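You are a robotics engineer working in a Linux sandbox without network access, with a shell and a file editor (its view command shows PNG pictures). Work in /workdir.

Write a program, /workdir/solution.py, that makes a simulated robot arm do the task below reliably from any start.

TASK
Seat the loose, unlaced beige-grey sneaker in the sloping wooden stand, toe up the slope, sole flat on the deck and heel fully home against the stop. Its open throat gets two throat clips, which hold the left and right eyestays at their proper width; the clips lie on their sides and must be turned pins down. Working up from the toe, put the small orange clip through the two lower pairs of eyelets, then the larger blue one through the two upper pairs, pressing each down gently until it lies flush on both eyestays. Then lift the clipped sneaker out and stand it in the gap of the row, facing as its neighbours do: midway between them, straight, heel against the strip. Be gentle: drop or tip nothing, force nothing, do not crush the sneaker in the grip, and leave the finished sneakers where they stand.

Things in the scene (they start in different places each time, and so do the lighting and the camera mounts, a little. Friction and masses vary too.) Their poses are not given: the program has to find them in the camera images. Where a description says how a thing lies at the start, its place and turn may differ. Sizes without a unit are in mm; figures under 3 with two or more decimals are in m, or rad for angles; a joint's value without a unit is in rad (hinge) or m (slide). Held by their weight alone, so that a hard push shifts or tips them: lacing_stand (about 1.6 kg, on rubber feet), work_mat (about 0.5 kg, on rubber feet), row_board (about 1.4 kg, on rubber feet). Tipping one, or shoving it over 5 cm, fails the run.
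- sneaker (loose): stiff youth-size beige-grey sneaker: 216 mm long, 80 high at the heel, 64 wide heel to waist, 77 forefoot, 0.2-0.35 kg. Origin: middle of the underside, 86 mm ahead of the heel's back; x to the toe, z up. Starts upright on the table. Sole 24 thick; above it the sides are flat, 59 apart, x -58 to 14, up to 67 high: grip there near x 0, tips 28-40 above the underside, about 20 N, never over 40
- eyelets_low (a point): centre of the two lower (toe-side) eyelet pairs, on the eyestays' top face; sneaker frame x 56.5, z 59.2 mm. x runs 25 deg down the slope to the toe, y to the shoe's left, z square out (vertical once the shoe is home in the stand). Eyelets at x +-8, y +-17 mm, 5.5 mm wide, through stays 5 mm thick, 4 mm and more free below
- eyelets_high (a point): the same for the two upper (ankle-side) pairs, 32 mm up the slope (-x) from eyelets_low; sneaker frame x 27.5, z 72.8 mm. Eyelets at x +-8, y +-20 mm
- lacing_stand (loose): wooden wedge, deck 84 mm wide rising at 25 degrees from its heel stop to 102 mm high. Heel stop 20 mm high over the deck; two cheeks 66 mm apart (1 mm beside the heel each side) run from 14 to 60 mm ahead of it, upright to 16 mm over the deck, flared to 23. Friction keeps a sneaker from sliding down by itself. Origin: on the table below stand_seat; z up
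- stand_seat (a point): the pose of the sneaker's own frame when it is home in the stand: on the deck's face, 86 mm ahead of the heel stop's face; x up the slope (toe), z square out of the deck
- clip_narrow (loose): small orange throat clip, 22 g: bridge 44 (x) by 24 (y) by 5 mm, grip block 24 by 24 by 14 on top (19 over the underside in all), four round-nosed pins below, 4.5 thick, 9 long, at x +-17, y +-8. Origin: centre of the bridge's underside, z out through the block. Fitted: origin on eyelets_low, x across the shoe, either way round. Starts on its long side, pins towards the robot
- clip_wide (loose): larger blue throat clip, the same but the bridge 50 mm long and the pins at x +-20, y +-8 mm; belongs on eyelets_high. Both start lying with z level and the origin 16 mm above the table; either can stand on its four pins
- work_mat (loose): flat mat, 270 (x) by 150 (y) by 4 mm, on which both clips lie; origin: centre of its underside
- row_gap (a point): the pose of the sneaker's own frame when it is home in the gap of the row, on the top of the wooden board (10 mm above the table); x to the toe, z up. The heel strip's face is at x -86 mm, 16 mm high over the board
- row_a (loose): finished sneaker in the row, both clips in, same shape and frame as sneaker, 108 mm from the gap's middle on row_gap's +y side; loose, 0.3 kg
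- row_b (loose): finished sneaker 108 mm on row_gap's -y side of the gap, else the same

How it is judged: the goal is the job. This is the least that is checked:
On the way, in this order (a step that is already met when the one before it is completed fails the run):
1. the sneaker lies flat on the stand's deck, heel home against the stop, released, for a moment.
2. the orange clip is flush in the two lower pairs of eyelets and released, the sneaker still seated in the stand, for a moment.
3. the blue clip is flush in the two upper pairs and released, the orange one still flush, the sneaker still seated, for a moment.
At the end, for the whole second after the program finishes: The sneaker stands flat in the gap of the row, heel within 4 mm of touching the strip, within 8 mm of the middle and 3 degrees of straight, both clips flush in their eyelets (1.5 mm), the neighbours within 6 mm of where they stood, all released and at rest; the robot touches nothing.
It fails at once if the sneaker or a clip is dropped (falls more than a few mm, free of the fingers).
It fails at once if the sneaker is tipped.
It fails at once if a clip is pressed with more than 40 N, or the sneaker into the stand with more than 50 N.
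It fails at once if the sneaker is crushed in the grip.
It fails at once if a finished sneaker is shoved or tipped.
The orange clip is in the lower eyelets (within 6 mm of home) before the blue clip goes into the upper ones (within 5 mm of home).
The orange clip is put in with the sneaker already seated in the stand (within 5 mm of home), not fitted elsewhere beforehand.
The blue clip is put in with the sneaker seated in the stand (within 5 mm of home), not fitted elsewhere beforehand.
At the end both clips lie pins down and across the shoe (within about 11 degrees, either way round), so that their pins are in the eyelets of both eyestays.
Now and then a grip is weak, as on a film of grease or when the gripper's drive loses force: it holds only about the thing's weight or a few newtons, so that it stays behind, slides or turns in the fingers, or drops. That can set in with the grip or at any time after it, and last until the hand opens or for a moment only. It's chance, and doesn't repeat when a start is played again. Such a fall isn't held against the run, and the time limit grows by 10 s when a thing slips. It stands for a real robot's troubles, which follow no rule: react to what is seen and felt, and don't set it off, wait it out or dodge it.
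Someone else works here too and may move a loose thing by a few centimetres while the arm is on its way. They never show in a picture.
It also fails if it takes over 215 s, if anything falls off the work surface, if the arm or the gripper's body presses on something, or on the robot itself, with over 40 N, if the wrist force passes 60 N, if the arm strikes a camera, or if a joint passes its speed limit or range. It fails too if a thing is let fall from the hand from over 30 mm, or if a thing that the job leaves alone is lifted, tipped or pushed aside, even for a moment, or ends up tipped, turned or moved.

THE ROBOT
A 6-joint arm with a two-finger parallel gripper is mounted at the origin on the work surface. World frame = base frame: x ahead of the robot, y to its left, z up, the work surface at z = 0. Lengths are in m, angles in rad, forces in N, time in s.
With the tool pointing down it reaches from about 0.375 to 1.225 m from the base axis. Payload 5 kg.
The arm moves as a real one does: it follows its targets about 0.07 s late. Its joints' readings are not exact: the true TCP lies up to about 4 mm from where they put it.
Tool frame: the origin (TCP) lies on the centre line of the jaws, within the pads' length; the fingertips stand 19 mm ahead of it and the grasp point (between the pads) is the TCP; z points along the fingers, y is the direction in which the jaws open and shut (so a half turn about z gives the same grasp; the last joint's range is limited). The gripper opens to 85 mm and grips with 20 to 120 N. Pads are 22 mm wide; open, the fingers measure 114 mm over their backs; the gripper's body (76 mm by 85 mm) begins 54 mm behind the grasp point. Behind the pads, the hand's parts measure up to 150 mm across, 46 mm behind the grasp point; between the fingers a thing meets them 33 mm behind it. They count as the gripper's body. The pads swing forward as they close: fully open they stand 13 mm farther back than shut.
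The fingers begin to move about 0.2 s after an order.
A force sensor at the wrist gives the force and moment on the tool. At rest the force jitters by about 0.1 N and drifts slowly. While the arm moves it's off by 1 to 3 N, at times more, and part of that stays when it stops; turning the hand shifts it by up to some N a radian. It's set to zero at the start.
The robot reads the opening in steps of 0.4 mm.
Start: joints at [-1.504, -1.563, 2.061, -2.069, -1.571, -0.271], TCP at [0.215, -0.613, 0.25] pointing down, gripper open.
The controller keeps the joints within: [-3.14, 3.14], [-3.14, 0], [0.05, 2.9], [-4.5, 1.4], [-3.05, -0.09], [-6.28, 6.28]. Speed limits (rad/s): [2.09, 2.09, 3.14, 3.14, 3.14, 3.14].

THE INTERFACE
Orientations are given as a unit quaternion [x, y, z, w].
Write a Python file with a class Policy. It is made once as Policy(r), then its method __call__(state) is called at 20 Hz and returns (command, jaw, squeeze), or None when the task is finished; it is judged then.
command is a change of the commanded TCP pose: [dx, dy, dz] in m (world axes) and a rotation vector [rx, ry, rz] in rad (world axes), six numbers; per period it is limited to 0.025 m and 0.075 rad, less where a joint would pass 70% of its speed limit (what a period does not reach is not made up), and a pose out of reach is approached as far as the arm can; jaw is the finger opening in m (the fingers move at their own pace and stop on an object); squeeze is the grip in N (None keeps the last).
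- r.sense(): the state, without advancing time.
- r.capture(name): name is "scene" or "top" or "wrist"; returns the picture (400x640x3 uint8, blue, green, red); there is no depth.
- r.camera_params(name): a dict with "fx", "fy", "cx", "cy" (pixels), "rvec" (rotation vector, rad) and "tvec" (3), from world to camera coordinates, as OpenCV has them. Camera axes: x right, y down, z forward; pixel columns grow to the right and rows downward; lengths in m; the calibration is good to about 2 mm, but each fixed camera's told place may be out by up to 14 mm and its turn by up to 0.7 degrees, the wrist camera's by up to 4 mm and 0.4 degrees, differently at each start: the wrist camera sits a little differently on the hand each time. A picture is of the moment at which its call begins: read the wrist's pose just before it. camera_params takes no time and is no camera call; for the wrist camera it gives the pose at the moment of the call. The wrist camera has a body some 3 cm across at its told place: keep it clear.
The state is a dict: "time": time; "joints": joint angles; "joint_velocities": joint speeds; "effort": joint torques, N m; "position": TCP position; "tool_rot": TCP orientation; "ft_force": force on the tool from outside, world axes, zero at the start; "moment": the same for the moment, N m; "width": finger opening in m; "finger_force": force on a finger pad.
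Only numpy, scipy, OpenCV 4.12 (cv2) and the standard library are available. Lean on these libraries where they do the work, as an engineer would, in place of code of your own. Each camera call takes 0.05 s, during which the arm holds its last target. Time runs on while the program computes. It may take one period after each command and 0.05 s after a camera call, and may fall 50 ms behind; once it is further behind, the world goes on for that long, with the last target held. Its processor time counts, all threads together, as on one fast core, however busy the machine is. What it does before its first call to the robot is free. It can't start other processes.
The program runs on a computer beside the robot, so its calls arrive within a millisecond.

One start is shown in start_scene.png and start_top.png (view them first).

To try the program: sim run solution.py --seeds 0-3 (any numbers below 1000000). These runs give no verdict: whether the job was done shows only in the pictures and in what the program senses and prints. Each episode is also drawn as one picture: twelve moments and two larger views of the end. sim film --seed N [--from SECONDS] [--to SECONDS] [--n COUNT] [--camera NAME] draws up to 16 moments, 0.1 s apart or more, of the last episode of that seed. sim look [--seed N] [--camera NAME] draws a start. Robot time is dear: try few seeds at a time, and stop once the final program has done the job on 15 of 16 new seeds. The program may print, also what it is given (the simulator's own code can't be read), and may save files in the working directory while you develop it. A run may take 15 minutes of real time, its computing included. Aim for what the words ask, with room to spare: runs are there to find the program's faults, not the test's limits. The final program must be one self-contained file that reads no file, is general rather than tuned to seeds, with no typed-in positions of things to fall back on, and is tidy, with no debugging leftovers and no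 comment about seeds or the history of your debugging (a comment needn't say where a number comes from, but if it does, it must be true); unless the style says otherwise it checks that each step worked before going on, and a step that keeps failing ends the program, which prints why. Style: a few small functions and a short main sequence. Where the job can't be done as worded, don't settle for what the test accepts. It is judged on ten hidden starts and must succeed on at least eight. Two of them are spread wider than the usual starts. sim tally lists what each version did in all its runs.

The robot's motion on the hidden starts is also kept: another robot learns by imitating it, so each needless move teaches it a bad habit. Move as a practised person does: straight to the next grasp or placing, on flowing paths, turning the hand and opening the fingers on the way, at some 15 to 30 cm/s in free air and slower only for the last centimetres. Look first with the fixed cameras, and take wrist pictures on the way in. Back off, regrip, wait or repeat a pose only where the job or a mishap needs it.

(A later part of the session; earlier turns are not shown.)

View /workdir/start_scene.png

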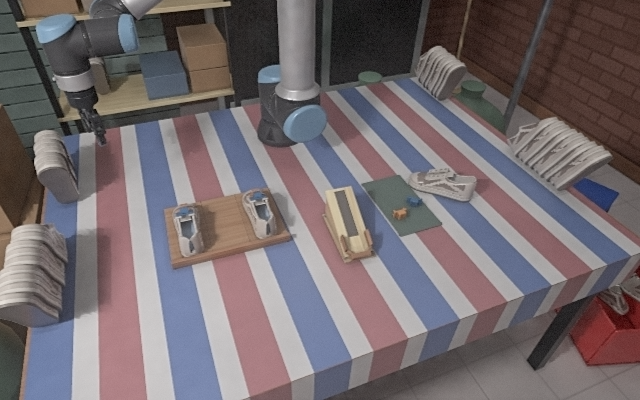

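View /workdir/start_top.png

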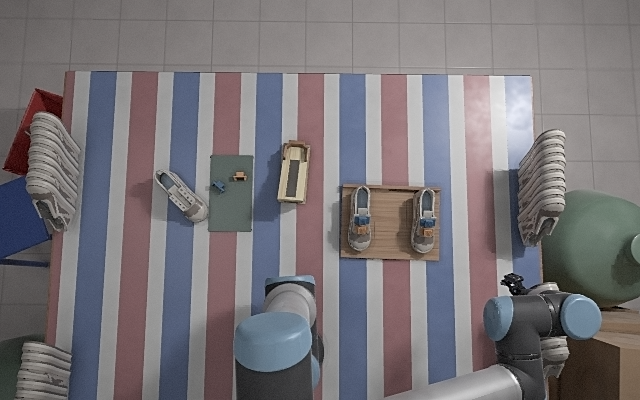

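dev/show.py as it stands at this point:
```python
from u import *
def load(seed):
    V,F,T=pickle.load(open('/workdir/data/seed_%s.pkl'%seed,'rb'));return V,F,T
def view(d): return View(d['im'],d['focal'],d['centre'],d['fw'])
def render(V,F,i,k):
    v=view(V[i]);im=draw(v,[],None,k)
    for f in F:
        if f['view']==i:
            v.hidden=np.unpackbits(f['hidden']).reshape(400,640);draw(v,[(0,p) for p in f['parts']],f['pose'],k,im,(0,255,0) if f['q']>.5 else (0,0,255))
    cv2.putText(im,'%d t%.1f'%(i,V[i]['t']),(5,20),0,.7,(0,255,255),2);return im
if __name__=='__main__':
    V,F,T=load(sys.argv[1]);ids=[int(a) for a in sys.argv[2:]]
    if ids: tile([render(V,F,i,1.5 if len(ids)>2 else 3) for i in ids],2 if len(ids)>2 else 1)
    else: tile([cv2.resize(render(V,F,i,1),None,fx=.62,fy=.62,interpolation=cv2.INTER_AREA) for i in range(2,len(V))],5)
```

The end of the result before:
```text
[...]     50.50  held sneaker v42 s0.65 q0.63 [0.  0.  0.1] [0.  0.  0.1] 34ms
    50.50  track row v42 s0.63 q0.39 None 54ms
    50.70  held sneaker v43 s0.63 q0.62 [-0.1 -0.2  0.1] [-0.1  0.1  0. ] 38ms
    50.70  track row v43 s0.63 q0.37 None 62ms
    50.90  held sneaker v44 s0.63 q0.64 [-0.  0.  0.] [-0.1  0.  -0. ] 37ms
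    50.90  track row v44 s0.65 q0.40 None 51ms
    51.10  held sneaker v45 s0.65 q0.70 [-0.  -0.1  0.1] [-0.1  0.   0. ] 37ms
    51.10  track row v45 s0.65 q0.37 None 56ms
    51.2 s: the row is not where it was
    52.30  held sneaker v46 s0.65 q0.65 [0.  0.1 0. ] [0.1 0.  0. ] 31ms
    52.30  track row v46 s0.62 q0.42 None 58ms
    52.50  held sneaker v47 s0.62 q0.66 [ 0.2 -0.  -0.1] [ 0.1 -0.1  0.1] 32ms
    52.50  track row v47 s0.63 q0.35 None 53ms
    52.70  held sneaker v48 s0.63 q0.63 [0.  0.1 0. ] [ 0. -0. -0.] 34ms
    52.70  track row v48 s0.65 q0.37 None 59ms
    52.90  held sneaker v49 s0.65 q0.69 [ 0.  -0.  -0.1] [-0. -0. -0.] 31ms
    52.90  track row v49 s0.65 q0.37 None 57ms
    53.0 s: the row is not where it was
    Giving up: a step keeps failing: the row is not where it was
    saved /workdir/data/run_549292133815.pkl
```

```bash
cd /workdir/dev && cat u.py; cat > t23.py <<'E'
from show import *
np.set_printoptions(precision=2,suppress=True,linewidth=200)
V,F,T=load(206)
def d(p): return '%s yaw %.2f  zaxis %s'%(p[:3,3]/MM,heading(p[:3,0])/DEG,p[:2,2]/DEG)
for f in F:
    if 22<=f['view']<=29: print(f['view'],len(f['parts']),[len(p) for p in f['parts']],'q%.2f'%f['q'],d(f['start']),'->',d(f['pose']))
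for i in range(22,30): print(i,d(V[i]['hand']))
E
python3 t23.py; python3 show.py 206 26 27 28 29
```

```text
import sys;sys.path.insert(0,'/workdir')
from solution import *
import solution as S
import pickle,glob,time
np.set_printoptions(precision=2,suppress=True,linewidth=170)
def hand(st): return frame(st['position'],Rotation.from_quat(st['tool_rot']).as_rotvec())
class Fake:
    def __init__(s,d): s.d=d
    def sense(s): return s.d['state']
    def capture(s,n): return s.d[n]
    def camera_params(s,n): return s.d[n+'_p']
def draw(v,shapes,pose,k=3,im=None,col=(0,255,0)):
    if im is None: im=cv2.resize(v.image.astype('u1'),None,fx=k,fy=k,interpolation=cv2.INTER_CUBIC)
    if pose is None: return im
    body=v.silhouette([p for _,ps in shapes for p in ps],pose)
    for _,parts in shapes:
        p,n=outline(v,parts,pose,v.hidden)
        for u in v.project(p,pose): cv2.circle(im,tuple(np.int32(((u+.5)*k-.5)*16)),10,col,-1,shift=4)
    return im
def tile(ims,n,f='pics/z.png'):
    ims=list(ims)
    while len(ims)%n: ims.append(ims[0]*0)
    cv2.imwrite('/workdir/'+f,np.vstack([np.hstack(ims[i:i+n]) for i in range(0,len(ims),n)]))
def crop(im,c,w,h):
    x=int(np.clip(c[0]-w/2,0,im.shape[1]-w));y=int(np.clip(c[1]-h/2,0,im.shape[0]-h));return im[y:y+h,x:x+w].copy()
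22 2 [2, 2] q0.77 [572.5  -43.66  49.85] yaw -169.32  zaxis [23.79  4.49] -> [572.33 -43.22  49.46] yaw -169.84  zaxis [23.67  4.22]
22 2 [2, 2] q0.77 [572.5  -44.49  49.85] yaw -170.98  zaxis [23.91  3.8 ] -> [572.32 -43.23  49.47] yaw -169.86  zaxis [23.67  4.21]
23 2 [2, 2] q0.79 [572.33 -43.22  49.46] yaw -169.84  zaxis [23.83  4.27] -> [571.72 -43.65  48.84] yaw -169.65  zaxis [23.64  4.26]
23 2 [2, 2] q0.80 [571.49 -44.88  49.46] yaw -169.84  zaxis [23.83  4.27] -> [571.72 -43.67  48.85] yaw -169.66  zaxis [23.64  4.26]
24 2 [2, 2] q0.90 [574.96 -42.92  67.2 ] yaw -170.74  zaxis [23.24  4.24] -> [575.86 -42.56  68.03] yaw -169.51  zaxis [22.89  4.16]
25 2 [2, 2] q0.81 [ 512.35 -296.23  142.21] yaw 169.24  zaxis [3.13 0.8 ] -> [ 512.06 -295.94  143.9 ] yaw 169.80  zaxis [2.82 0.56]
25 4 [2, 2, 2, 2] q0.15 [ 496.67 -336.67   10.  ] yaw 166.67  zaxis [0. 0.] -> [ 497.62 -333.11   10.92] yaw 168.18  zaxis [0.07 0.02]
25 4 [2, 2, 2, 2] q0.71 [ 510.   -331.67   10.  ] yaw 166.67  zaxis [0. 0.] -> [ 508.91 -332.44    9.15] yaw 166.88  zaxis [ 0.01 -0.14]
26 2 [2, 2] q0.82 [ 493.29 -333.45  122.89] yaw 165.92  zaxis [-0.52  0.08] -> [ 493.12 -333.44  123.32] yaw 166.05  zaxis [-0.69 -0.15]
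26 4 [2, 2, 2, 2] q0.78 [ 508.91 -332.44    9.15] yaw 166.88  zaxis [0. 0.] -> [ 509.85 -330.58   10.42] yaw 167.12  zaxis [-0.03 -0.48]
26 4 [2, 2, 2, 2] q0.79 [ 511.41 -331.6     9.15] yaw 166.88  zaxis [0. 0.] -> [ 509.89 -330.58   10.45] yaw 167.12  zaxis [-0.04 -0.46]
27 2 [2, 2] q0.79 [ 502.54 -330.24   73.62] yaw 166.03  zaxis [-0.5  -0.15] -> [ 502.32 -330.41   73.84] yaw 166.09  zaxis [-0.46 -0.14]
28 2 [2, 2] q0.71 [ 510.09 -330.55   11.53] yaw 165.14  zaxis [0. 0.] -> [ 509.05 -330.5    11.68] yaw 164.16  zaxis [ 0.02 -0.15]
28 2 [2, 2] q0.69 [ 510.09 -332.22   11.53] yaw 165.14  zaxis [0. 0.] -> [ 509.03 -330.46   11.55] yaw 164.20  zaxis [ 0.04 -0.16]
29 2 [2, 2] q0.87 [ 536.3  -222.88    5.  ] yaw 168.33  zaxis [0. 0.] -> [ 533.57 -223.79    8.79] yaw 167.27  zaxis [ 0.71 -0.77]
29 2 [2, 2] q0.75 [ 530.3  -243.88    5.  ] yaw 165.00  zaxis [ 3.84 14.32] -> [ 525.88 -240.29    7.57] yaw 163.54  zaxis [6.1  9.65]
29 2 [2, 2] q0.88 [ 539.3  -199.88    5.  ] yaw 173.33  zaxis [ -1.72 -14.73] -> [ 534.22 -220.94    7.04] yaw 167.68  zaxis [ 0.53 -2.34]
29 2 [2, 2] q0.84 [ 527.3  -250.88   25.  ] yaw 165.00  zaxis [ 3.84 14.32] -> [ 533.37 -228.58   13.5 ] yaw 166.62  zaxis [0.2  1.35]
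22 [636.95 -31.26 196.37] yaw -156.26  zaxis [-24.79  -4.75]
23 [625.94 -33.51 166.77] yaw -170.70  zaxis [-23.27  -4.39]
24 [595.23 -39.22 112.76] yaw -170.74  zaxis [-23.24  -4.24]
25 [ 514.94 -295.61  191.57] yaw 168.68  zaxis [-3.32 -0.77]
26 [ 493.06 -333.5   171.48] yaw 165.09  zaxis [ 0.17 -0.15]
27 [ 502.48 -330.4   122.  ] yaw 165.14  zaxis [ 0.06 -0.03]
28 [ 509.46 -330.51  101.18] yaw 163.23  zaxis [ 0.9 -0.3]
29 [ 508.8  -330.44  224.97] yaw 163.23  zaxis [ 0.92 -0.33]
```

```bash
cd /workdir && grep -H "  grip w" data/log_*.txt | sed 's/F \[.*//' | awk '{$1=$1};1' | cut -c1-120 | awk 'NR%1==0' | tail -130; cat > dev/t24.py <<'E'
from show import *
np.set_printoptions(precision=2,suppress=True,linewidth=200)
V,F,T=load(sys.argv[1])
for i,t in enumerate(T):
    st=t['st'];e=inv(t['sent'])@hand(st)
    if float(sys.argv[2])<st['time']<float(sys.argv[3]) and t['cmd'] is not None: print('%.2f'%st['time'],t['cmd'][:3]/MM,t['cmd'][3:],'%.3f'%norm(t['cmd'][3:]),e[:3,3]/MM,rotation(e)/DEG,np.array(st['joint_velocities']))
E
```

```text
data/log_17.txt: 22.02 grip w22.5 f39.1 off [ 0. -0. -0.2] [ 0. -0. -0.]
data/log_17.txt: 31.32 grip w22.5 f39.6 off [ 0.1 -0.1 -0.1] [ 0. -0.1 -0.3]
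data/log_17.txt: 40.62 grip w58.8 f29.4 off [-0. -0.1 -0.1] [-0. -0.2 -0.3]
data/log_18.txt: 7.31 grip w58.8 f29.7 off [-0.1 0.1 -0.1] [-0. -0. 0.]
data/log_18.txt: 16.51 grip w22.5 f39.3 off [-0. 0. -0.1] [ 0. -0. 0.]
data/log_18.txt: 25.36 grip w22.5 f39.7 off [ 0. -0.1 -0.1] [ 0. -0.1 -0.3]
data/log_18.txt: 34.66 grip w58.8 f29.2 off [-0. -0. -0.1] [ 0. -0.1 -0.2]
data/log_18.txt: 42.01 grip w58.8 f29.2 off [-0. -0. -0.1] [ 0. -0.1 -0.2]
data/log_19.txt: 7.45 grip w58.8 f30.3 off [ 0.1 -0.1 -0.1] [ 0. 0. -0.]
data/log_19.txt: 17.10 grip w22.5 f40.0 off [-0. 0. -0.1] [-0. -0. -0.]
data/log_19.txt: 23.18 grip w42.4 f39.8 off [ 0.1 -0.2 -0.1] [0. 0. 0.]
data/log_19.txt: 31.74 grip w22.5 f39.8 off [ 0.1 -0. -0. ] [0. 0. 0.]
data/log_19.txt: 39.74 grip w22.5 f40.0 off [ 0.1 -0. -0. ] [0. 0. 0.]
data/log_19.txt: 48.64 grip w58.8 f28.9 off [-0. 0. -0.1] [-0. -0. -0.]
data/log_2.txt: 6.57 grip w58.8 f29.6 off [-0.1 -0. -0.1] [ 0. -0. -0.]
data/log_2.txt: 15.62 grip w22.5 f39.2 off [ 0. -0. -0.2] [-0. -0. 0.]
data/log_2.txt: 24.97 grip w22.5 f39.9 off [ 0. -0. -0.2] [ 0. -0. 0.]
data/log_2.txt: 34.57 grip w58.8 f28.9 off [-0. -0. -0.1] [ 0. -0. -0.]
data/log_20.txt: 7.17 grip w58.8 f29.3 off [-0.1 -0. -0.1] [ 0. -0. -0.]
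data/log_20.txt: 16.23 grip w22.5 f39.1 off [-0. -0. -0.2] [ 0. -0. 0.]
data/log_20.txt: 25.32 grip w22.5 f39.2 off [ 0. -0.1 -0.1] [ 0. -0.1 -0.3]
data/log_20.txt: 29.20 grip w22.5 f39.4 off [ 0. -0.1 -0.1] [ 0. -0.1 -0.3]
data/log_20.txt: 38.50 grip w58.8 f29.5 off [-0. -0. -0.1] [ 0. -0.1 -0.1]
data/log_20.txt: 46.23 grip w60.0 f25.3 off [-0.3 -0.2 -0.4] [ 0. -0.1 -0.1]
data/log_205.txt: 7.86 grip w58.4 f30.3 off [ 0.1 -0.2 -0.1] [ 0. 0. -0.]
data/log_205.txt: 17.06 grip w22.2 f39.0 off [-0. 0. -0.2] [-0. -0. -0.]
data/log_205.txt: 26.81 grip w22.5 f39.3 off [ 0.1 -0. -0.1] [ 0. 0. -0.]
data/log_205.txt: 30.73 grip w22.2 f38.8 off [ 0.1 -0. -0.1] [ 0. 0. -0.]
data/log_205.txt: 40.17 grip w58.8 f28.9 off [-0.1 -0.1 -0.2] [ 0. -0. 0.]
data/log_206.txt: 7.43 grip w58.8 f30.7 off [-0. 0.1 -0.1] [-0. -0. -0.]
data/log_206.txt: 16.58 grip w22.5 f39.4 off [-0. -0. -0.1] [ 0. -0. -0.]
data/log_206.txt: 26.08 grip w22.5 f39.0 off [ 0. 0.1 -0.1] [ 0.1 -0.6 1.2]
data/log_206.txt: 35.38 grip w58.8 f27.8 off [-0.1 0. -0.2] [ 0.1 -0.5 1. ]
data/log_206.txt: 45.00 grip w58.8 f26.6 off [-0.1 -0.1 -0.1] [ 0.1 -0.5 1. ]
data/log_207.txt: 6.98 grip w58.8 f29.9 off [-0.1 0. -0.1] [-0. -0. -0.]
data/log_207.txt: 17.32 grip w22.5 f39.4 off [-0. -0. -0.1] [ 0. -0. -0.]
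data/log_207.txt: 26.77 grip w22.5 f39.5 off [ 0. -0. -0.1] [ 0. 0. -0.]
data/log_207.txt: 39.58 grip w22.5 f41.9 off [-0. 0. -0.] [-0. -0. -0.]
data/log_207.txt: 48.48 grip w58.8 f28.7 off [-0. 0. -0.1] [-0. -0. -0.]
data/log_21.txt: 7.21 grip w58.8 f30.0 off [-0.1 0.1 -0.1] [-0. -0. 0.]
data/log_21.txt: 16.76 grip w22.5 f39.2 off [-0. -0. -0.2] [ 0. -0. 0.]
data/log_21.txt: 24.29 grip w22.5 f41.4 off [-0. 0. -0.] [-0.3 0.4 0.6]
data/log_21.txt: 32.49 grip w22.5 f39.4 off [ 0.1 0.1 -0. ] [-0.3 0.4 0.7]
data/log_21.txt: 41.69 grip w58.8 f28.5 off [-0. -0. -0.2] [-0.3 0.3 0.6]
data/log_22.txt: 7.04 grip w58.8 f29.8 off [-0.1 0. -0.1] [-0. -0. 0.]
data/log_22.txt: 16.24 grip w22.5 f39.4 off [-0. 0. -0.2] [-0. -0. -0.]
data/log_22.txt: 25.79 grip w22.5 f39.6 off [ 0.1 0. -0.1] [-0. 0. 0.]
data/log_22.txt: 32.52 grip w22.5 f40.0 off [ 0.1 0. -0.1] [-0. 0. 0.]
data/log_22.txt: 41.97 grip w58.8 f28.8 off [-0. -0. -0.1] [ 0. -0. 0.]
data/log_22.txt: 49.91 grip w60.0 f25.7 off [-0.3 -0.2 -0.4] [ 0. -0. -0.]
data/log_23.txt: 7.51 grip w58.8 f29.2 off [-0. 0.1 -0.1] [-0. -0. 0.]
data/log_23.txt: 15.86 grip w22.5 f39.1 off [-0. 0. -0.2] [-0. -0. -0.]
data/log_23.txt: 21.78 grip w41.3 f39.8 off [ 0.1 -0.1 -0.2] [-0.1 -0.1 -0.1]
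data/log_23.txt: 29.67 grip w22.5 f39.2 off [ 0.1 -0. -0.1] [-0.1 -0.1 -0.1]
data/log_23.txt: 37.97 grip w22.5 f39.2 off [ 0. -0.1 -0.1] [-0.1 -0.2 -0.4]
data/log_23.txt: 41.84 grip w22.5 f39.5 off [ 0. -0. -0.1] [-0.1 -0.2 -0.4]
data/log_23.txt: 51.19 grip w58.8 f29.4 off [-0. -0. -0.1] [-0.1 -0.2 -0.3]
data/log_24.txt: 7.29 grip w58.8 f28.7 off [ 0.2 0.1 -0.1] [-0. 0. 0.]
data/log_24.txt: 17.14 grip w22.5 f39.6 off [-0. -0. -0.1] [ 0. -0. 0.]
data/log_24.txt: 27.39 grip w22.5 f39.7 off [ 0. -0.1 -0.2] [ 0. -0. 0.]
data/log_24.txt: 37.19 grip w58.8 f28.5 off [-0. -0. -0.1] [-0. -0. 0.]
data/log_25.txt: 7.47 grip w58.4 f29.8 off [-0. -0.1 -0.1] [ 0. -0. -0.]
data/log_25.txt: 17.07 grip w22.5 f39.4 off [-0. 0. -0.1] [-0. -0. -0.]
data/log_25.txt: 26.98 grip w22.5 f39.3 off [ 0. 0. -0.1] [-0. -0. -0.]
data/log_25.txt: 36.98 grip w58.8 f29.3 off [-0. -0. -0.1] [ 0. -0. 0.]
data/log_26.txt: 7.06 grip w58.8 f29.1 off [-0.2 0. -0.1] [ 0. -0. 0.]
data/log_26.txt: 15.86 grip w22.5 f39.3 off [-0. 0. -0.1] [-0. -0. -0.]
data/log_26.txt: 25.51 grip w22.5 f39.7 off [ 0. 0.1 -0.1] [-0. -0. -0.]
data/log_26.txt: 34.76 grip w58.8 f29.5 off [-0. 0.1 -0.1] [-0. -0. -0.]
data/log_27.txt: 7.34 grip w58.8 f29.3 off [-0.1 -0. -0.1] [ 0. -0. 0.]
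data/log_27.txt: 15.94 grip w22.5 f40.0 off [-0. 0. -0.1] [-0. -0. -0.]
data/log_27.txt: 20.07 grip w22.5 f40.5 off [-0. 0. -0.1] [-0. -0. -0.]
data/log_27.txt: 29.88 grip w22.9 f40.4 off [ 0. 0.1 -0.1] [-0. 0. -0.]
data/log_27.txt: 39.42 grip w58.8 f29.1 off [-0. -0. -0.1] [ 0. -0. 0.]
data/log_28.txt: 7.36 grip w58.8 f29.4 off [ 0.1 -0. -0.1] [ 0. 0. -0.]
data/log_28.txt: 17.36 grip w22.5 f40.0 off [-0. 0. -0.2] [-0. -0. -0.]
data/log_28.txt: 26.81 grip w22.5 f39.7 off [ 0. -0.1 -0.1] [ 0. -0. 0.]
data/log_28.txt: 36.36 grip w58.8 f29.9 off [-0. -0.1 -0.2] [0. 0. 0.]
data/log_29.txt: 6.95 grip w58.8 f29.4 off [-0.1 -0. -0.1] [-0. -0. -0.]
data/log_29.txt: 16.75 grip w22.5 f39.6 off [-0. 0. -0.1] [-0. -0. -0.]
data/log_29.txt: 23.38 grip w22.5 f39.1 off [-0. -0. -0.2] [ 0. -0. 0.]
data/log_29.txt: 33.23 grip w22.5 f39.6 off [-0. 0. -0.1] [-0. -0. -0.]
data/log_29.txt: 43.18 grip w58.8 f29.1 off [-0. 0. -0.1] [ 0. -0. -0.]
data/log_3.txt: 8.03 grip w58.4 f29.9 off [ 0. -0.1 -0.1] [ 0. 0. -0.]
data/log_3.txt: 14.32 grip w58.8 f29.6 off [ 0. -0.1 -0.1] [0. 0. 0.]
data/log_3.txt: 23.77 grip w22.5 f39.5 off [-0. 0. -0.1] [-0. -0. 0.]
data/log_3.txt: 30.75 grip w22.5 f39.0 off [ 0. -0. -0.1] [ 0. -0. 0.]
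data/log_3.txt: 39.30 grip w22.5 f39.9 off [ 0.1 0. -0. ] [-0. 0. -0.]
data/log_3.txt: 49.05 grip w58.8 f28.2 off [-0. -0. -0.1] [ 0. -0. 0.]
data/log_30.txt: 7.40 grip w58.8 f29.3 off [-0.1 -0. -0.1] [ 0. -0. -0.]
data/log_30.txt: 17.10 grip w22.5 f39.7 off [-0. 0. -0.2] [-0. -0. -0.]
data/log_30.txt: 27.45 grip w22.5 f39.9 off [ 0. -0.1 -0.1] [ 0. -0. 0.]
data/log_30.txt: 37.00 grip w58.8 f29.2 off [-0. 0. -0.1] [-0. -0. -0.]
data/log_30.txt: 43.62 grip w58.8 f29.3 off [-0. 0. -0.1] [-0. -0. -0.]
data/log_31.txt: 7.29 grip w58.8 f29.6 off [ 0.1 0. -0.1] [-0. 0. -0.]
data/log_31.txt: 17.19 grip w22.5 f39.2 off [-0. 0. -0.2] [-0. -0. -0.]
data/log_31.txt: 26.84 grip w22.5 f39.4 off [ 0.1 -0.1 -0. ] [0. 0. 0.]
data/log_31.txt: 33.31 grip w22.5 f39.3 off [ 0.1 -0.1 -0.1] [0. 0. 0.]
data/log_31.txt: 42.61 grip w58.8 f29.0 off [-0. -0. -0.1] [ 0. -0. 0.]
data/log_32.txt: 7.17 grip w58.8 f29.2 off [-0.1 -0. -0.1] [ 0. -0. 0.]
data/log_32.txt: 18.20 grip w23.3 f39.5 off [-0.1 -0. -0.1] [ 0. -0. -0.]
data/log_32.txt: 24.10 grip w22.5 f39.0 off [-0. -0. -0.1] [ 0. -0. 0.]
data/log_32.txt: 34.10 grip w22.5 f40.2 off [-0. -0. -0.2] [ 0. -0. 0.]
data/log_32.txt: 44.15 grip w58.8 f28.7 off [-0. 0. -0.1] [-0. -0. -0.]
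data/log_4.txt: 6.86 grip w58.8 f28.7 off [-0.2 0. -0.2] [-0. -0. 0.]
data/log_4.txt: 14.96 grip w22.5 f39.1 off [ 0. -0. -0.1] [-0. -0. 0.]
data/log_4.txt: 20.57 grip w22.5 f39.1 off [ 0. -0. -0.2] [ 0. -0. 0.]
data/log_4.txt: 26.15 grip w22.5 f39.1 off [ 0. -0. -0.2] [-0. -0. -0.]
data/log_4.txt: 35.25 grip w22.5 f39.6 off [ 0.1 -0. -0.1] [0. 0. 0.]
data/log_4.txt: 44.30 grip w58.8 f29.5 off [-0. 0. -0.2] [-0. -0. -0.]
data/log_5.txt: 6.96 grip w58.8 f29.0 off [-0. -0.1 -0.1] [ 0. -0. 0.]
data/log_5.txt: 15.61 grip w22.5 f39.3 off [ 0. -0. -0.1] [-0. -0. 0.]
data/log_5.txt: 25.01 grip w22.5 f39.6 off [-0. -0. -0.1] [ 0. -0. 0.]
data/log_5.txt: 34.41 grip w59.6 f26.1 off [-0.1 0. -0.3] [-0. -0. -0.]
data/log_6.txt: 6.69 grip w58.8 f29.5 off [-0.1 -0.1 -0.1] [ 0. -0. -0.]
data/log_6.txt: 16.09 grip w22.5 f39.1 off [-0. -0. -0.2] [ 0. -0. 0.]
data/log_6.txt: 24.89 grip w22.9 f39.4 off [ 0. -0. -0.1] [-0. 0. -0.]
data/log_6.txt: 29.44 grip w22.5 f39.4 off [ 0.1 -0. -0.1] [0. 0. 0.]
data/log_6.txt: 38.79 grip w58.8 f29.4 off [-0. 0.1 -0.1] [-0. -0. -0.]
data/log_7.txt: 7.80 grip w58.8 f29.7 off [-0.1 -0. -0.1] [-0. -0. 0.]
data/log_7.txt: 16.15 grip w22.5 f39.6 off [-0. 0. -0.1] [-0. -0. 0.]
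data/log_7.txt: 26.55 grip w22.5 f39.1 off [-0. 0. -0.2] [ 0. -0. 0.]
data/log_7.txt: 33.88 grip w22.5 f39.1 off [-0. -0. -0.2] [ 0. -0. 0.]
data/log_7.txt: 44.42 grip w58.8 f29.2 off [-0. -0. -0.1] [ 0. -0. 0.]
data/log_8.txt: 6.96 grip w58.8 f30.1 off [-0.1 -0.1 -0.1] [ 0. -0. -0.]
data/log_9.txt: 6.88 grip w58.8 f29.7 off [-0.1 -0. -0.1] [ 0. -0. 0.]
data/log_9.txt: 12.30 grip w59.2 f28.9 off [-0.2 -0. -0.3] [ 0. -0. -0.]
data/log_9.txt: 26.90 grip w22.5 f39.5 off [ 0. -0. -0.1] [ 0. -0. 0.]
data/log_9.txt: 36.35 grip w22.5 f40.1 off [ 0. -0. -0.2] [ 0. -0. 0.]
data/log_9.txt: 46.20 grip w58.8 f28.9 off [-0. -0. -0.1] [ 0. -0. 0.]
```

```bash
cd /workdir/dev && python3 t24.py 206 22.3 25.2 | cut -c1-170
```

```text
22.33 [0.88 0.15 2.09] [ 0. -0.  0.] 0.000 [ 1.65 -0.05  2.76] [ 0.   -0.01 -0.  ] [ 0.   -0.   -0.01  0.02 -0.    0.  ]
22.38 [1.54 0.27 3.68] [ 0. -0.  0.] 0.000 [ 3.35 -0.09  5.54] [ 0.   -0.01 -0.01] [ 0.   -0.01 -0.04  0.05  0.    0.  ]
22.43 [2.2  0.4  5.27] [ 0. -0.  0.] 0.000 [ 5.33 -0.11  8.88] [ 0.01 -0.03 -0.01] [ 0.01 -0.02 -0.08  0.1   0.01  0.01]
22.48 [2.72 0.49 6.5 ] [-0. -0.  0.] 0.000 [ 7.21 -0.11 12.03] [ 0.01 -0.04 -0.01] [ 0.02 -0.03 -0.12  0.16  0.01  0.01]
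22.53 [3.   0.55 7.17] [ 0. -0.  0.] 0.000 [ 8.6  -0.09 14.32] [ 0.01 -0.04 -0.01] [ 0.02 -0.04 -0.17  0.22  0.02  0.01]
22.58 [3.06 0.57 7.32] [ 0. -0.  0.] 0.000 [ 9.35 -0.06 15.5 ] [ 0.01 -0.04 -0.01] [ 0.03 -0.05 -0.21  0.26  0.02  0.02]
22.63 [3.03 0.72 6.95] [ 0. -0.  0.] 0.002 [ 9.3   0.16 15.62] [-0.02 -0.07  0.09] [ 0.03 -0.05 -0.23  0.28  0.02  0.02]
22.68 [3.01 1.23 5.89] [ 0.01 -0.    0.  ] 0.009 [ 8.11  0.94 14.86] [-0.16 -0.24  0.54] [ 0.03 -0.05 -0.24  0.28  0.03  0.01]
22.73 [3.02 2.18 4.07] [ 0.02 -0.    0.01] 0.022 [ 5.43  2.54 13.31] [-0.47 -0.66  1.52] [ 0.03 -0.05 -0.22  0.24  0.05 -0.06]
22.78 [3.07 3.42 1.82] [ 0.04 -0.01  0.01] 0.038 [ 1.3  4.8 11. ] [-0.92 -1.31  3.06] [ 0.03 -0.05 -0.19  0.16  0.11 -0.23]
22.83 [ 3.13  4.68 -0.36] [ 0.05 -0.01  0.02] 0.054 [-3.65  7.11  8.23] [-1.42 -2.11  4.87] [ 0.02 -0.05 -0.13  0.03  0.2  -0.49]
22.88 [ 3.16  5.69 -1.99] [ 0.06 -0.02  0.02] 0.067 [-8.46  8.76  5.39] [-1.82 -2.92  6.58] [ 0.01 -0.06 -0.06 -0.12  0.31 -0.8 ]
22.93 [ 3.15  6.29 -2.85] [ 0.07 -0.02  0.02] 0.074 [-12.25   9.43   3.02] [-2.01 -3.57  7.85] [ 0.   -0.07  0.   -0.26  0.42 -1.08]
22.98 [ 3.1   6.51 -3.08] [ 0.07 -0.02  0.03] 0.076 [-14.62   9.27   1.39] [-1.99 -4.    8.55] [-0.01 -0.08  0.06 -0.36  0.5  -1.29]
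23.03 [ 3.03  6.58 -3.08] [ 0.07 -0.02  0.03] 0.076 [-15.83   8.54   0.33] [-1.84 -4.23  8.82] [-0.01 -0.08  0.09 -0.41  0.54 -1.38]
23.08 [ 2.96  6.64 -3.08] [ 0.07 -0.02  0.03] 0.076 [-16.5    7.63  -0.43] [-1.63 -4.37  8.93] [-0.01 -0.08  0.11 -0.42  0.56 -1.4 ]
23.13 [ 2.88  6.71 -3.08] [ 0.07 -0.02  0.03] 0.076 [-16.96   6.68  -1.12] [-1.41 -4.48  8.98] [-0.02 -0.08  0.12 -0.42  0.57 -1.4 ]
23.18 [ 2.81  6.77 -3.08] [ 0.06 -0.03  0.03] 0.076 [-17.33   5.68  -1.83] [-1.18 -4.57  9.03] [-0.02 -0.08  0.13 -0.42  0.57 -1.39]
23.23 [ 2.73  6.83 -3.08] [ 0.06 -0.03  0.03] 0.076 [-17.58   4.69  -2.6 ] [-0.95 -4.65  9.08] [-0.02 -0.08  0.14 -0.42  0.58 -1.38]
23.28 [ 2.65  6.9  -3.08] [ 0.06 -0.03  0.03] 0.076 [-17.76   3.68  -3.4 ] [-0.72 -4.71  9.13] [-0.02 -0.08  0.15 -0.42  0.59 -1.37]
23.33 [ 2.58  6.96 -3.08] [ 0.06 -0.03  0.03] 0.076 [-17.85   2.66  -4.16] [-0.49 -4.76  9.18] [-0.02 -0.08  0.16 -0.42  0.59 -1.36]
23.38 [ 2.5   7.02 -3.08] [ 0.06 -0.03  0.03] 0.076 [-17.84   1.65  -4.9 ] [-0.25 -4.81  9.24] [-0.02 -0.08  0.17 -0.42  0.59 -1.35]
23.43 [ 2.42  7.08 -3.08] [ 0.06 -0.03  0.03] 0.076 [-17.74   0.65  -5.68] [-0.01 -4.84  9.29] [-0.03 -0.08  0.18 -0.42  0.6  -1.34]
23.48 [ 2.34  7.14 -3.08] [ 0.06 -0.03  0.03] 0.076 [-17.56  -0.33  -6.43] [ 0.23 -4.86  9.34] [-0.03 -0.08  0.19 -0.42  0.6  -1.33]
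23.53 [ 2.25  7.19 -3.08] [ 0.06 -0.04  0.03] 0.076 [-17.29  -1.28  -7.18] [ 0.47 -4.86  9.39] [-0.03 -0.08  0.2  -0.43  0.61 -1.33]
23.58 [ 2.17  7.25 -3.08] [ 0.06 -0.04  0.03] 0.076 [-16.93  -2.2   -7.92] [ 0.72 -4.86  9.44] [-0.03 -0.07  0.21 -0.43  0.61 -1.32]
23.63 [ 2.09  7.31 -3.08] [ 0.06 -0.04  0.03] 0.076 [-16.5   -3.07  -8.65] [ 0.96 -4.84  9.49] [-0.03 -0.07  0.22 -0.43  0.62 -1.31]
23.68 [ 2.    7.36 -3.08] [ 0.05 -0.04  0.03] 0.076 [-16.    -3.88  -9.37] [ 1.2  -4.81  9.55] [-0.03 -0.07  0.23 -0.44  0.62 -1.3 ]
23.73 [ 1.92  7.41 -3.08] [ 0.05 -0.04  0.03] 0.076 [-15.44  -4.63 -10.07] [ 1.44 -4.77  9.6 ] [-0.03 -0.06  0.24 -0.44  0.63 -1.29]
23.78 [ 1.83  7.47 -3.08] [ 0.05 -0.04  0.03] 0.076 [-14.81  -5.31 -10.77] [ 1.67 -4.71  9.65] [-0.02 -0.06  0.25 -0.45  0.63 -1.29]
23.83 [ 1.74  7.52 -3.08] [ 0.05 -0.04  0.03] 0.076 [-14.14  -5.93 -11.43] [ 1.9  -4.65  9.7 ] [-0.02 -0.05  0.25 -0.45  0.63 -1.28]
23.88 [ 1.65  7.57 -3.08] [ 0.05 -0.05  0.03] 0.076 [-13.42  -6.46 -12.11] [ 2.13 -4.57  9.75] [-0.02 -0.05  0.26 -0.46  0.64 -1.27]
23.93 [ 1.56  7.62 -3.08] [ 0.05 -0.05  0.03] 0.076 [-12.67  -6.92 -12.74] [ 2.36 -4.48  9.81] [-0.02 -0.04  0.27 -0.47  0.64 -1.26]
23.98 [ 1.47  7.67 -3.08] [ 0.05 -0.05  0.03] 0.076 [-11.88  -7.29 -13.38] [ 2.58 -4.38  9.86] [-0.02 -0.04  0.28 -0.48  0.65 -1.26]
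24.03 [ 1.38  7.72 -3.08] [ 0.05 -0.05  0.03] 0.076 [-11.08  -7.58 -13.98] [ 2.79 -4.27  9.91] [-0.02 -0.03  0.29 -0.49  0.65 -1.25]
24.08 [ 1.29  7.76 -3.08] [ 0.05 -0.05  0.03] 0.076 [-10.27  -7.77 -14.58] [ 3.   -4.14  9.95] [-0.01 -0.02  0.29 -0.5   0.66 -1.24]
24.13 [ 1.17  7.65 -3.02] [ 0.04 -0.05  0.03] 0.074 [ -9.39  -7.81 -14.99] [ 3.17 -3.98  9.92] [-0.01 -0.01  0.3  -0.51  0.66 -1.23]
24.18 [ 1.    7.08 -2.78] [ 0.04 -0.05  0.03] 0.069 [ -8.31  -7.5  -14.83] [ 3.22 -3.71  9.6 ] [-0.01 -0.    0.31 -0.52  0.67 -1.22]
24.23 [ 0.76  5.99 -2.46] [ 0.03 -0.04  0.02] 0.057 [ -6.92  -6.71 -13.77] [ 3.02 -3.26  8.74] [-0.01  0.01  0.3  -0.51  0.65 -1.17]
24.33 [ 0.49  4.61 -2.33] [ 0.02 -0.03  0.02] 0.042 [-4.17 -4.96 -9.38] [ 2.14 -2.22  6.21] [-0.    0.01  0.12 -0.24  0.28 -0.51]
24.38 [ 0.22  3.33 -2.57] [ 0.01 -0.02  0.01] 0.025 [ -2.76  -3.8  -10.  ] [ 1.76 -1.94  5.38] [ 0.    0.02  0.19 -0.35  0.41 -0.72]
24.43 [-0.02  2.46 -3.2 ] [ 0.01 -0.01  0.01] 0.012 [-0.62 -2.61 -9.47] [ 1.1  -1.41  3.89] [ 0.01  0.04  0.17 -0.31  0.33 -0.58]
24.48 [-0.18  2.13 -4.05] [ 0. -0.  0.] 0.005 [ 1.39 -1.82 -9.55] [ 0.5  -0.97  2.64] [ 0.03  0.06  0.12 -0.25  0.21 -0.35]
24.53 [-0.28  2.22 -4.83] [ 0. -0.  0.] 0.003 [  2.92  -1.28 -10.62] [ 0.1  -0.71  1.88] [ 0.04  0.09  0.08 -0.2   0.1  -0.16]
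24.58 [-0.32  2.4  -5.32] [-0. -0.  0.] 0.003 [  3.86  -1.14 -11.85] [-0.09 -0.6   1.56] [ 0.06  0.11  0.06 -0.19  0.04 -0.05]
24.63 [-0.34  2.47 -5.46] [-0. -0.  0.] 0.003 [  4.3   -1.09 -12.73] [-0.16 -0.57  1.47] [ 0.07  0.14  0.05 -0.2   0.02 -0.  ]
24.68 [-0.35  2.47 -5.46] [-0. -0.  0.] 0.003 [  4.44  -1.05 -13.11] [-0.19 -0.56  1.46] [ 0.07  0.15  0.05 -0.21  0.01  0.01]
24.73 [-0.36  2.47 -5.46] [-0. -0.  0.] 0.003 [  4.48  -1.05 -13.18] [-0.19 -0.56  1.45] [ 0.08  0.16  0.05 -0.22  0.01  0.02]
24.78 [-0.37  2.47 -5.46] [-0. -0.  0.] 0.003 [  4.47  -1.07 -13.15] [-0.19 -0.56  1.45] [ 0.08  0.16  0.05 -0.22  0.01  0.02]
24.83 [-0.37  2.44 -5.4 ] [-0. -0.  0.] 0.003 [  4.43  -1.07 -13.06] [-0.18 -0.56  1.45] [ 0.08  0.16  0.05 -0.22  0.01  0.02]
24.88 [-0.38  2.35 -5.17] [-0. -0.  0.] 0.003 [  4.32  -1.03 -12.79] [-0.17 -0.56  1.44] [ 0.08  0.16  0.05 -0.22  0.01  0.02]
24.98 [-0.41  2.22 -4.76] [-0. -0.  0.] 0.002 [ 3.32 -1.07 -9.84] [-0.07 -0.53  1.39] [ 0.04  0.08  0.01 -0.12  0.    0.01]
25.03 [-0.48  2.07 -4.21] [-0. -0.  0.] 0.001 [  3.41  -0.64 -10.92] [-0.09 -0.56  1.34] [ 0.06  0.13  0.03 -0.18  0.01  0.02]
25.08 [-0.57  1.94 -3.65] [ 0. -0.  0.] 0.001 [  2.87  -0.38 -10.27] [-0.03 -0.57  1.27] [ 0.06  0.13  0.05 -0.19  0.01  0.03]
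25.13 [-0.67  1.86 -3.2 ] [ 0. -0. -0.] 0.000 [ 2.2  -0.17 -9.27] [ 0.06 -0.56  1.19] [ 0.06  0.12  0.05 -0.18  0.01  0.04]
25.18 [-0.76  1.83 -2.94] [ 0. -0. -0.] 0.001 [ 1.63  0.04 -8.5 ] [ 0.14 -0.56  1.12] [ 0.05  0.1   0.05 -0.18  0.02  0.05]
```

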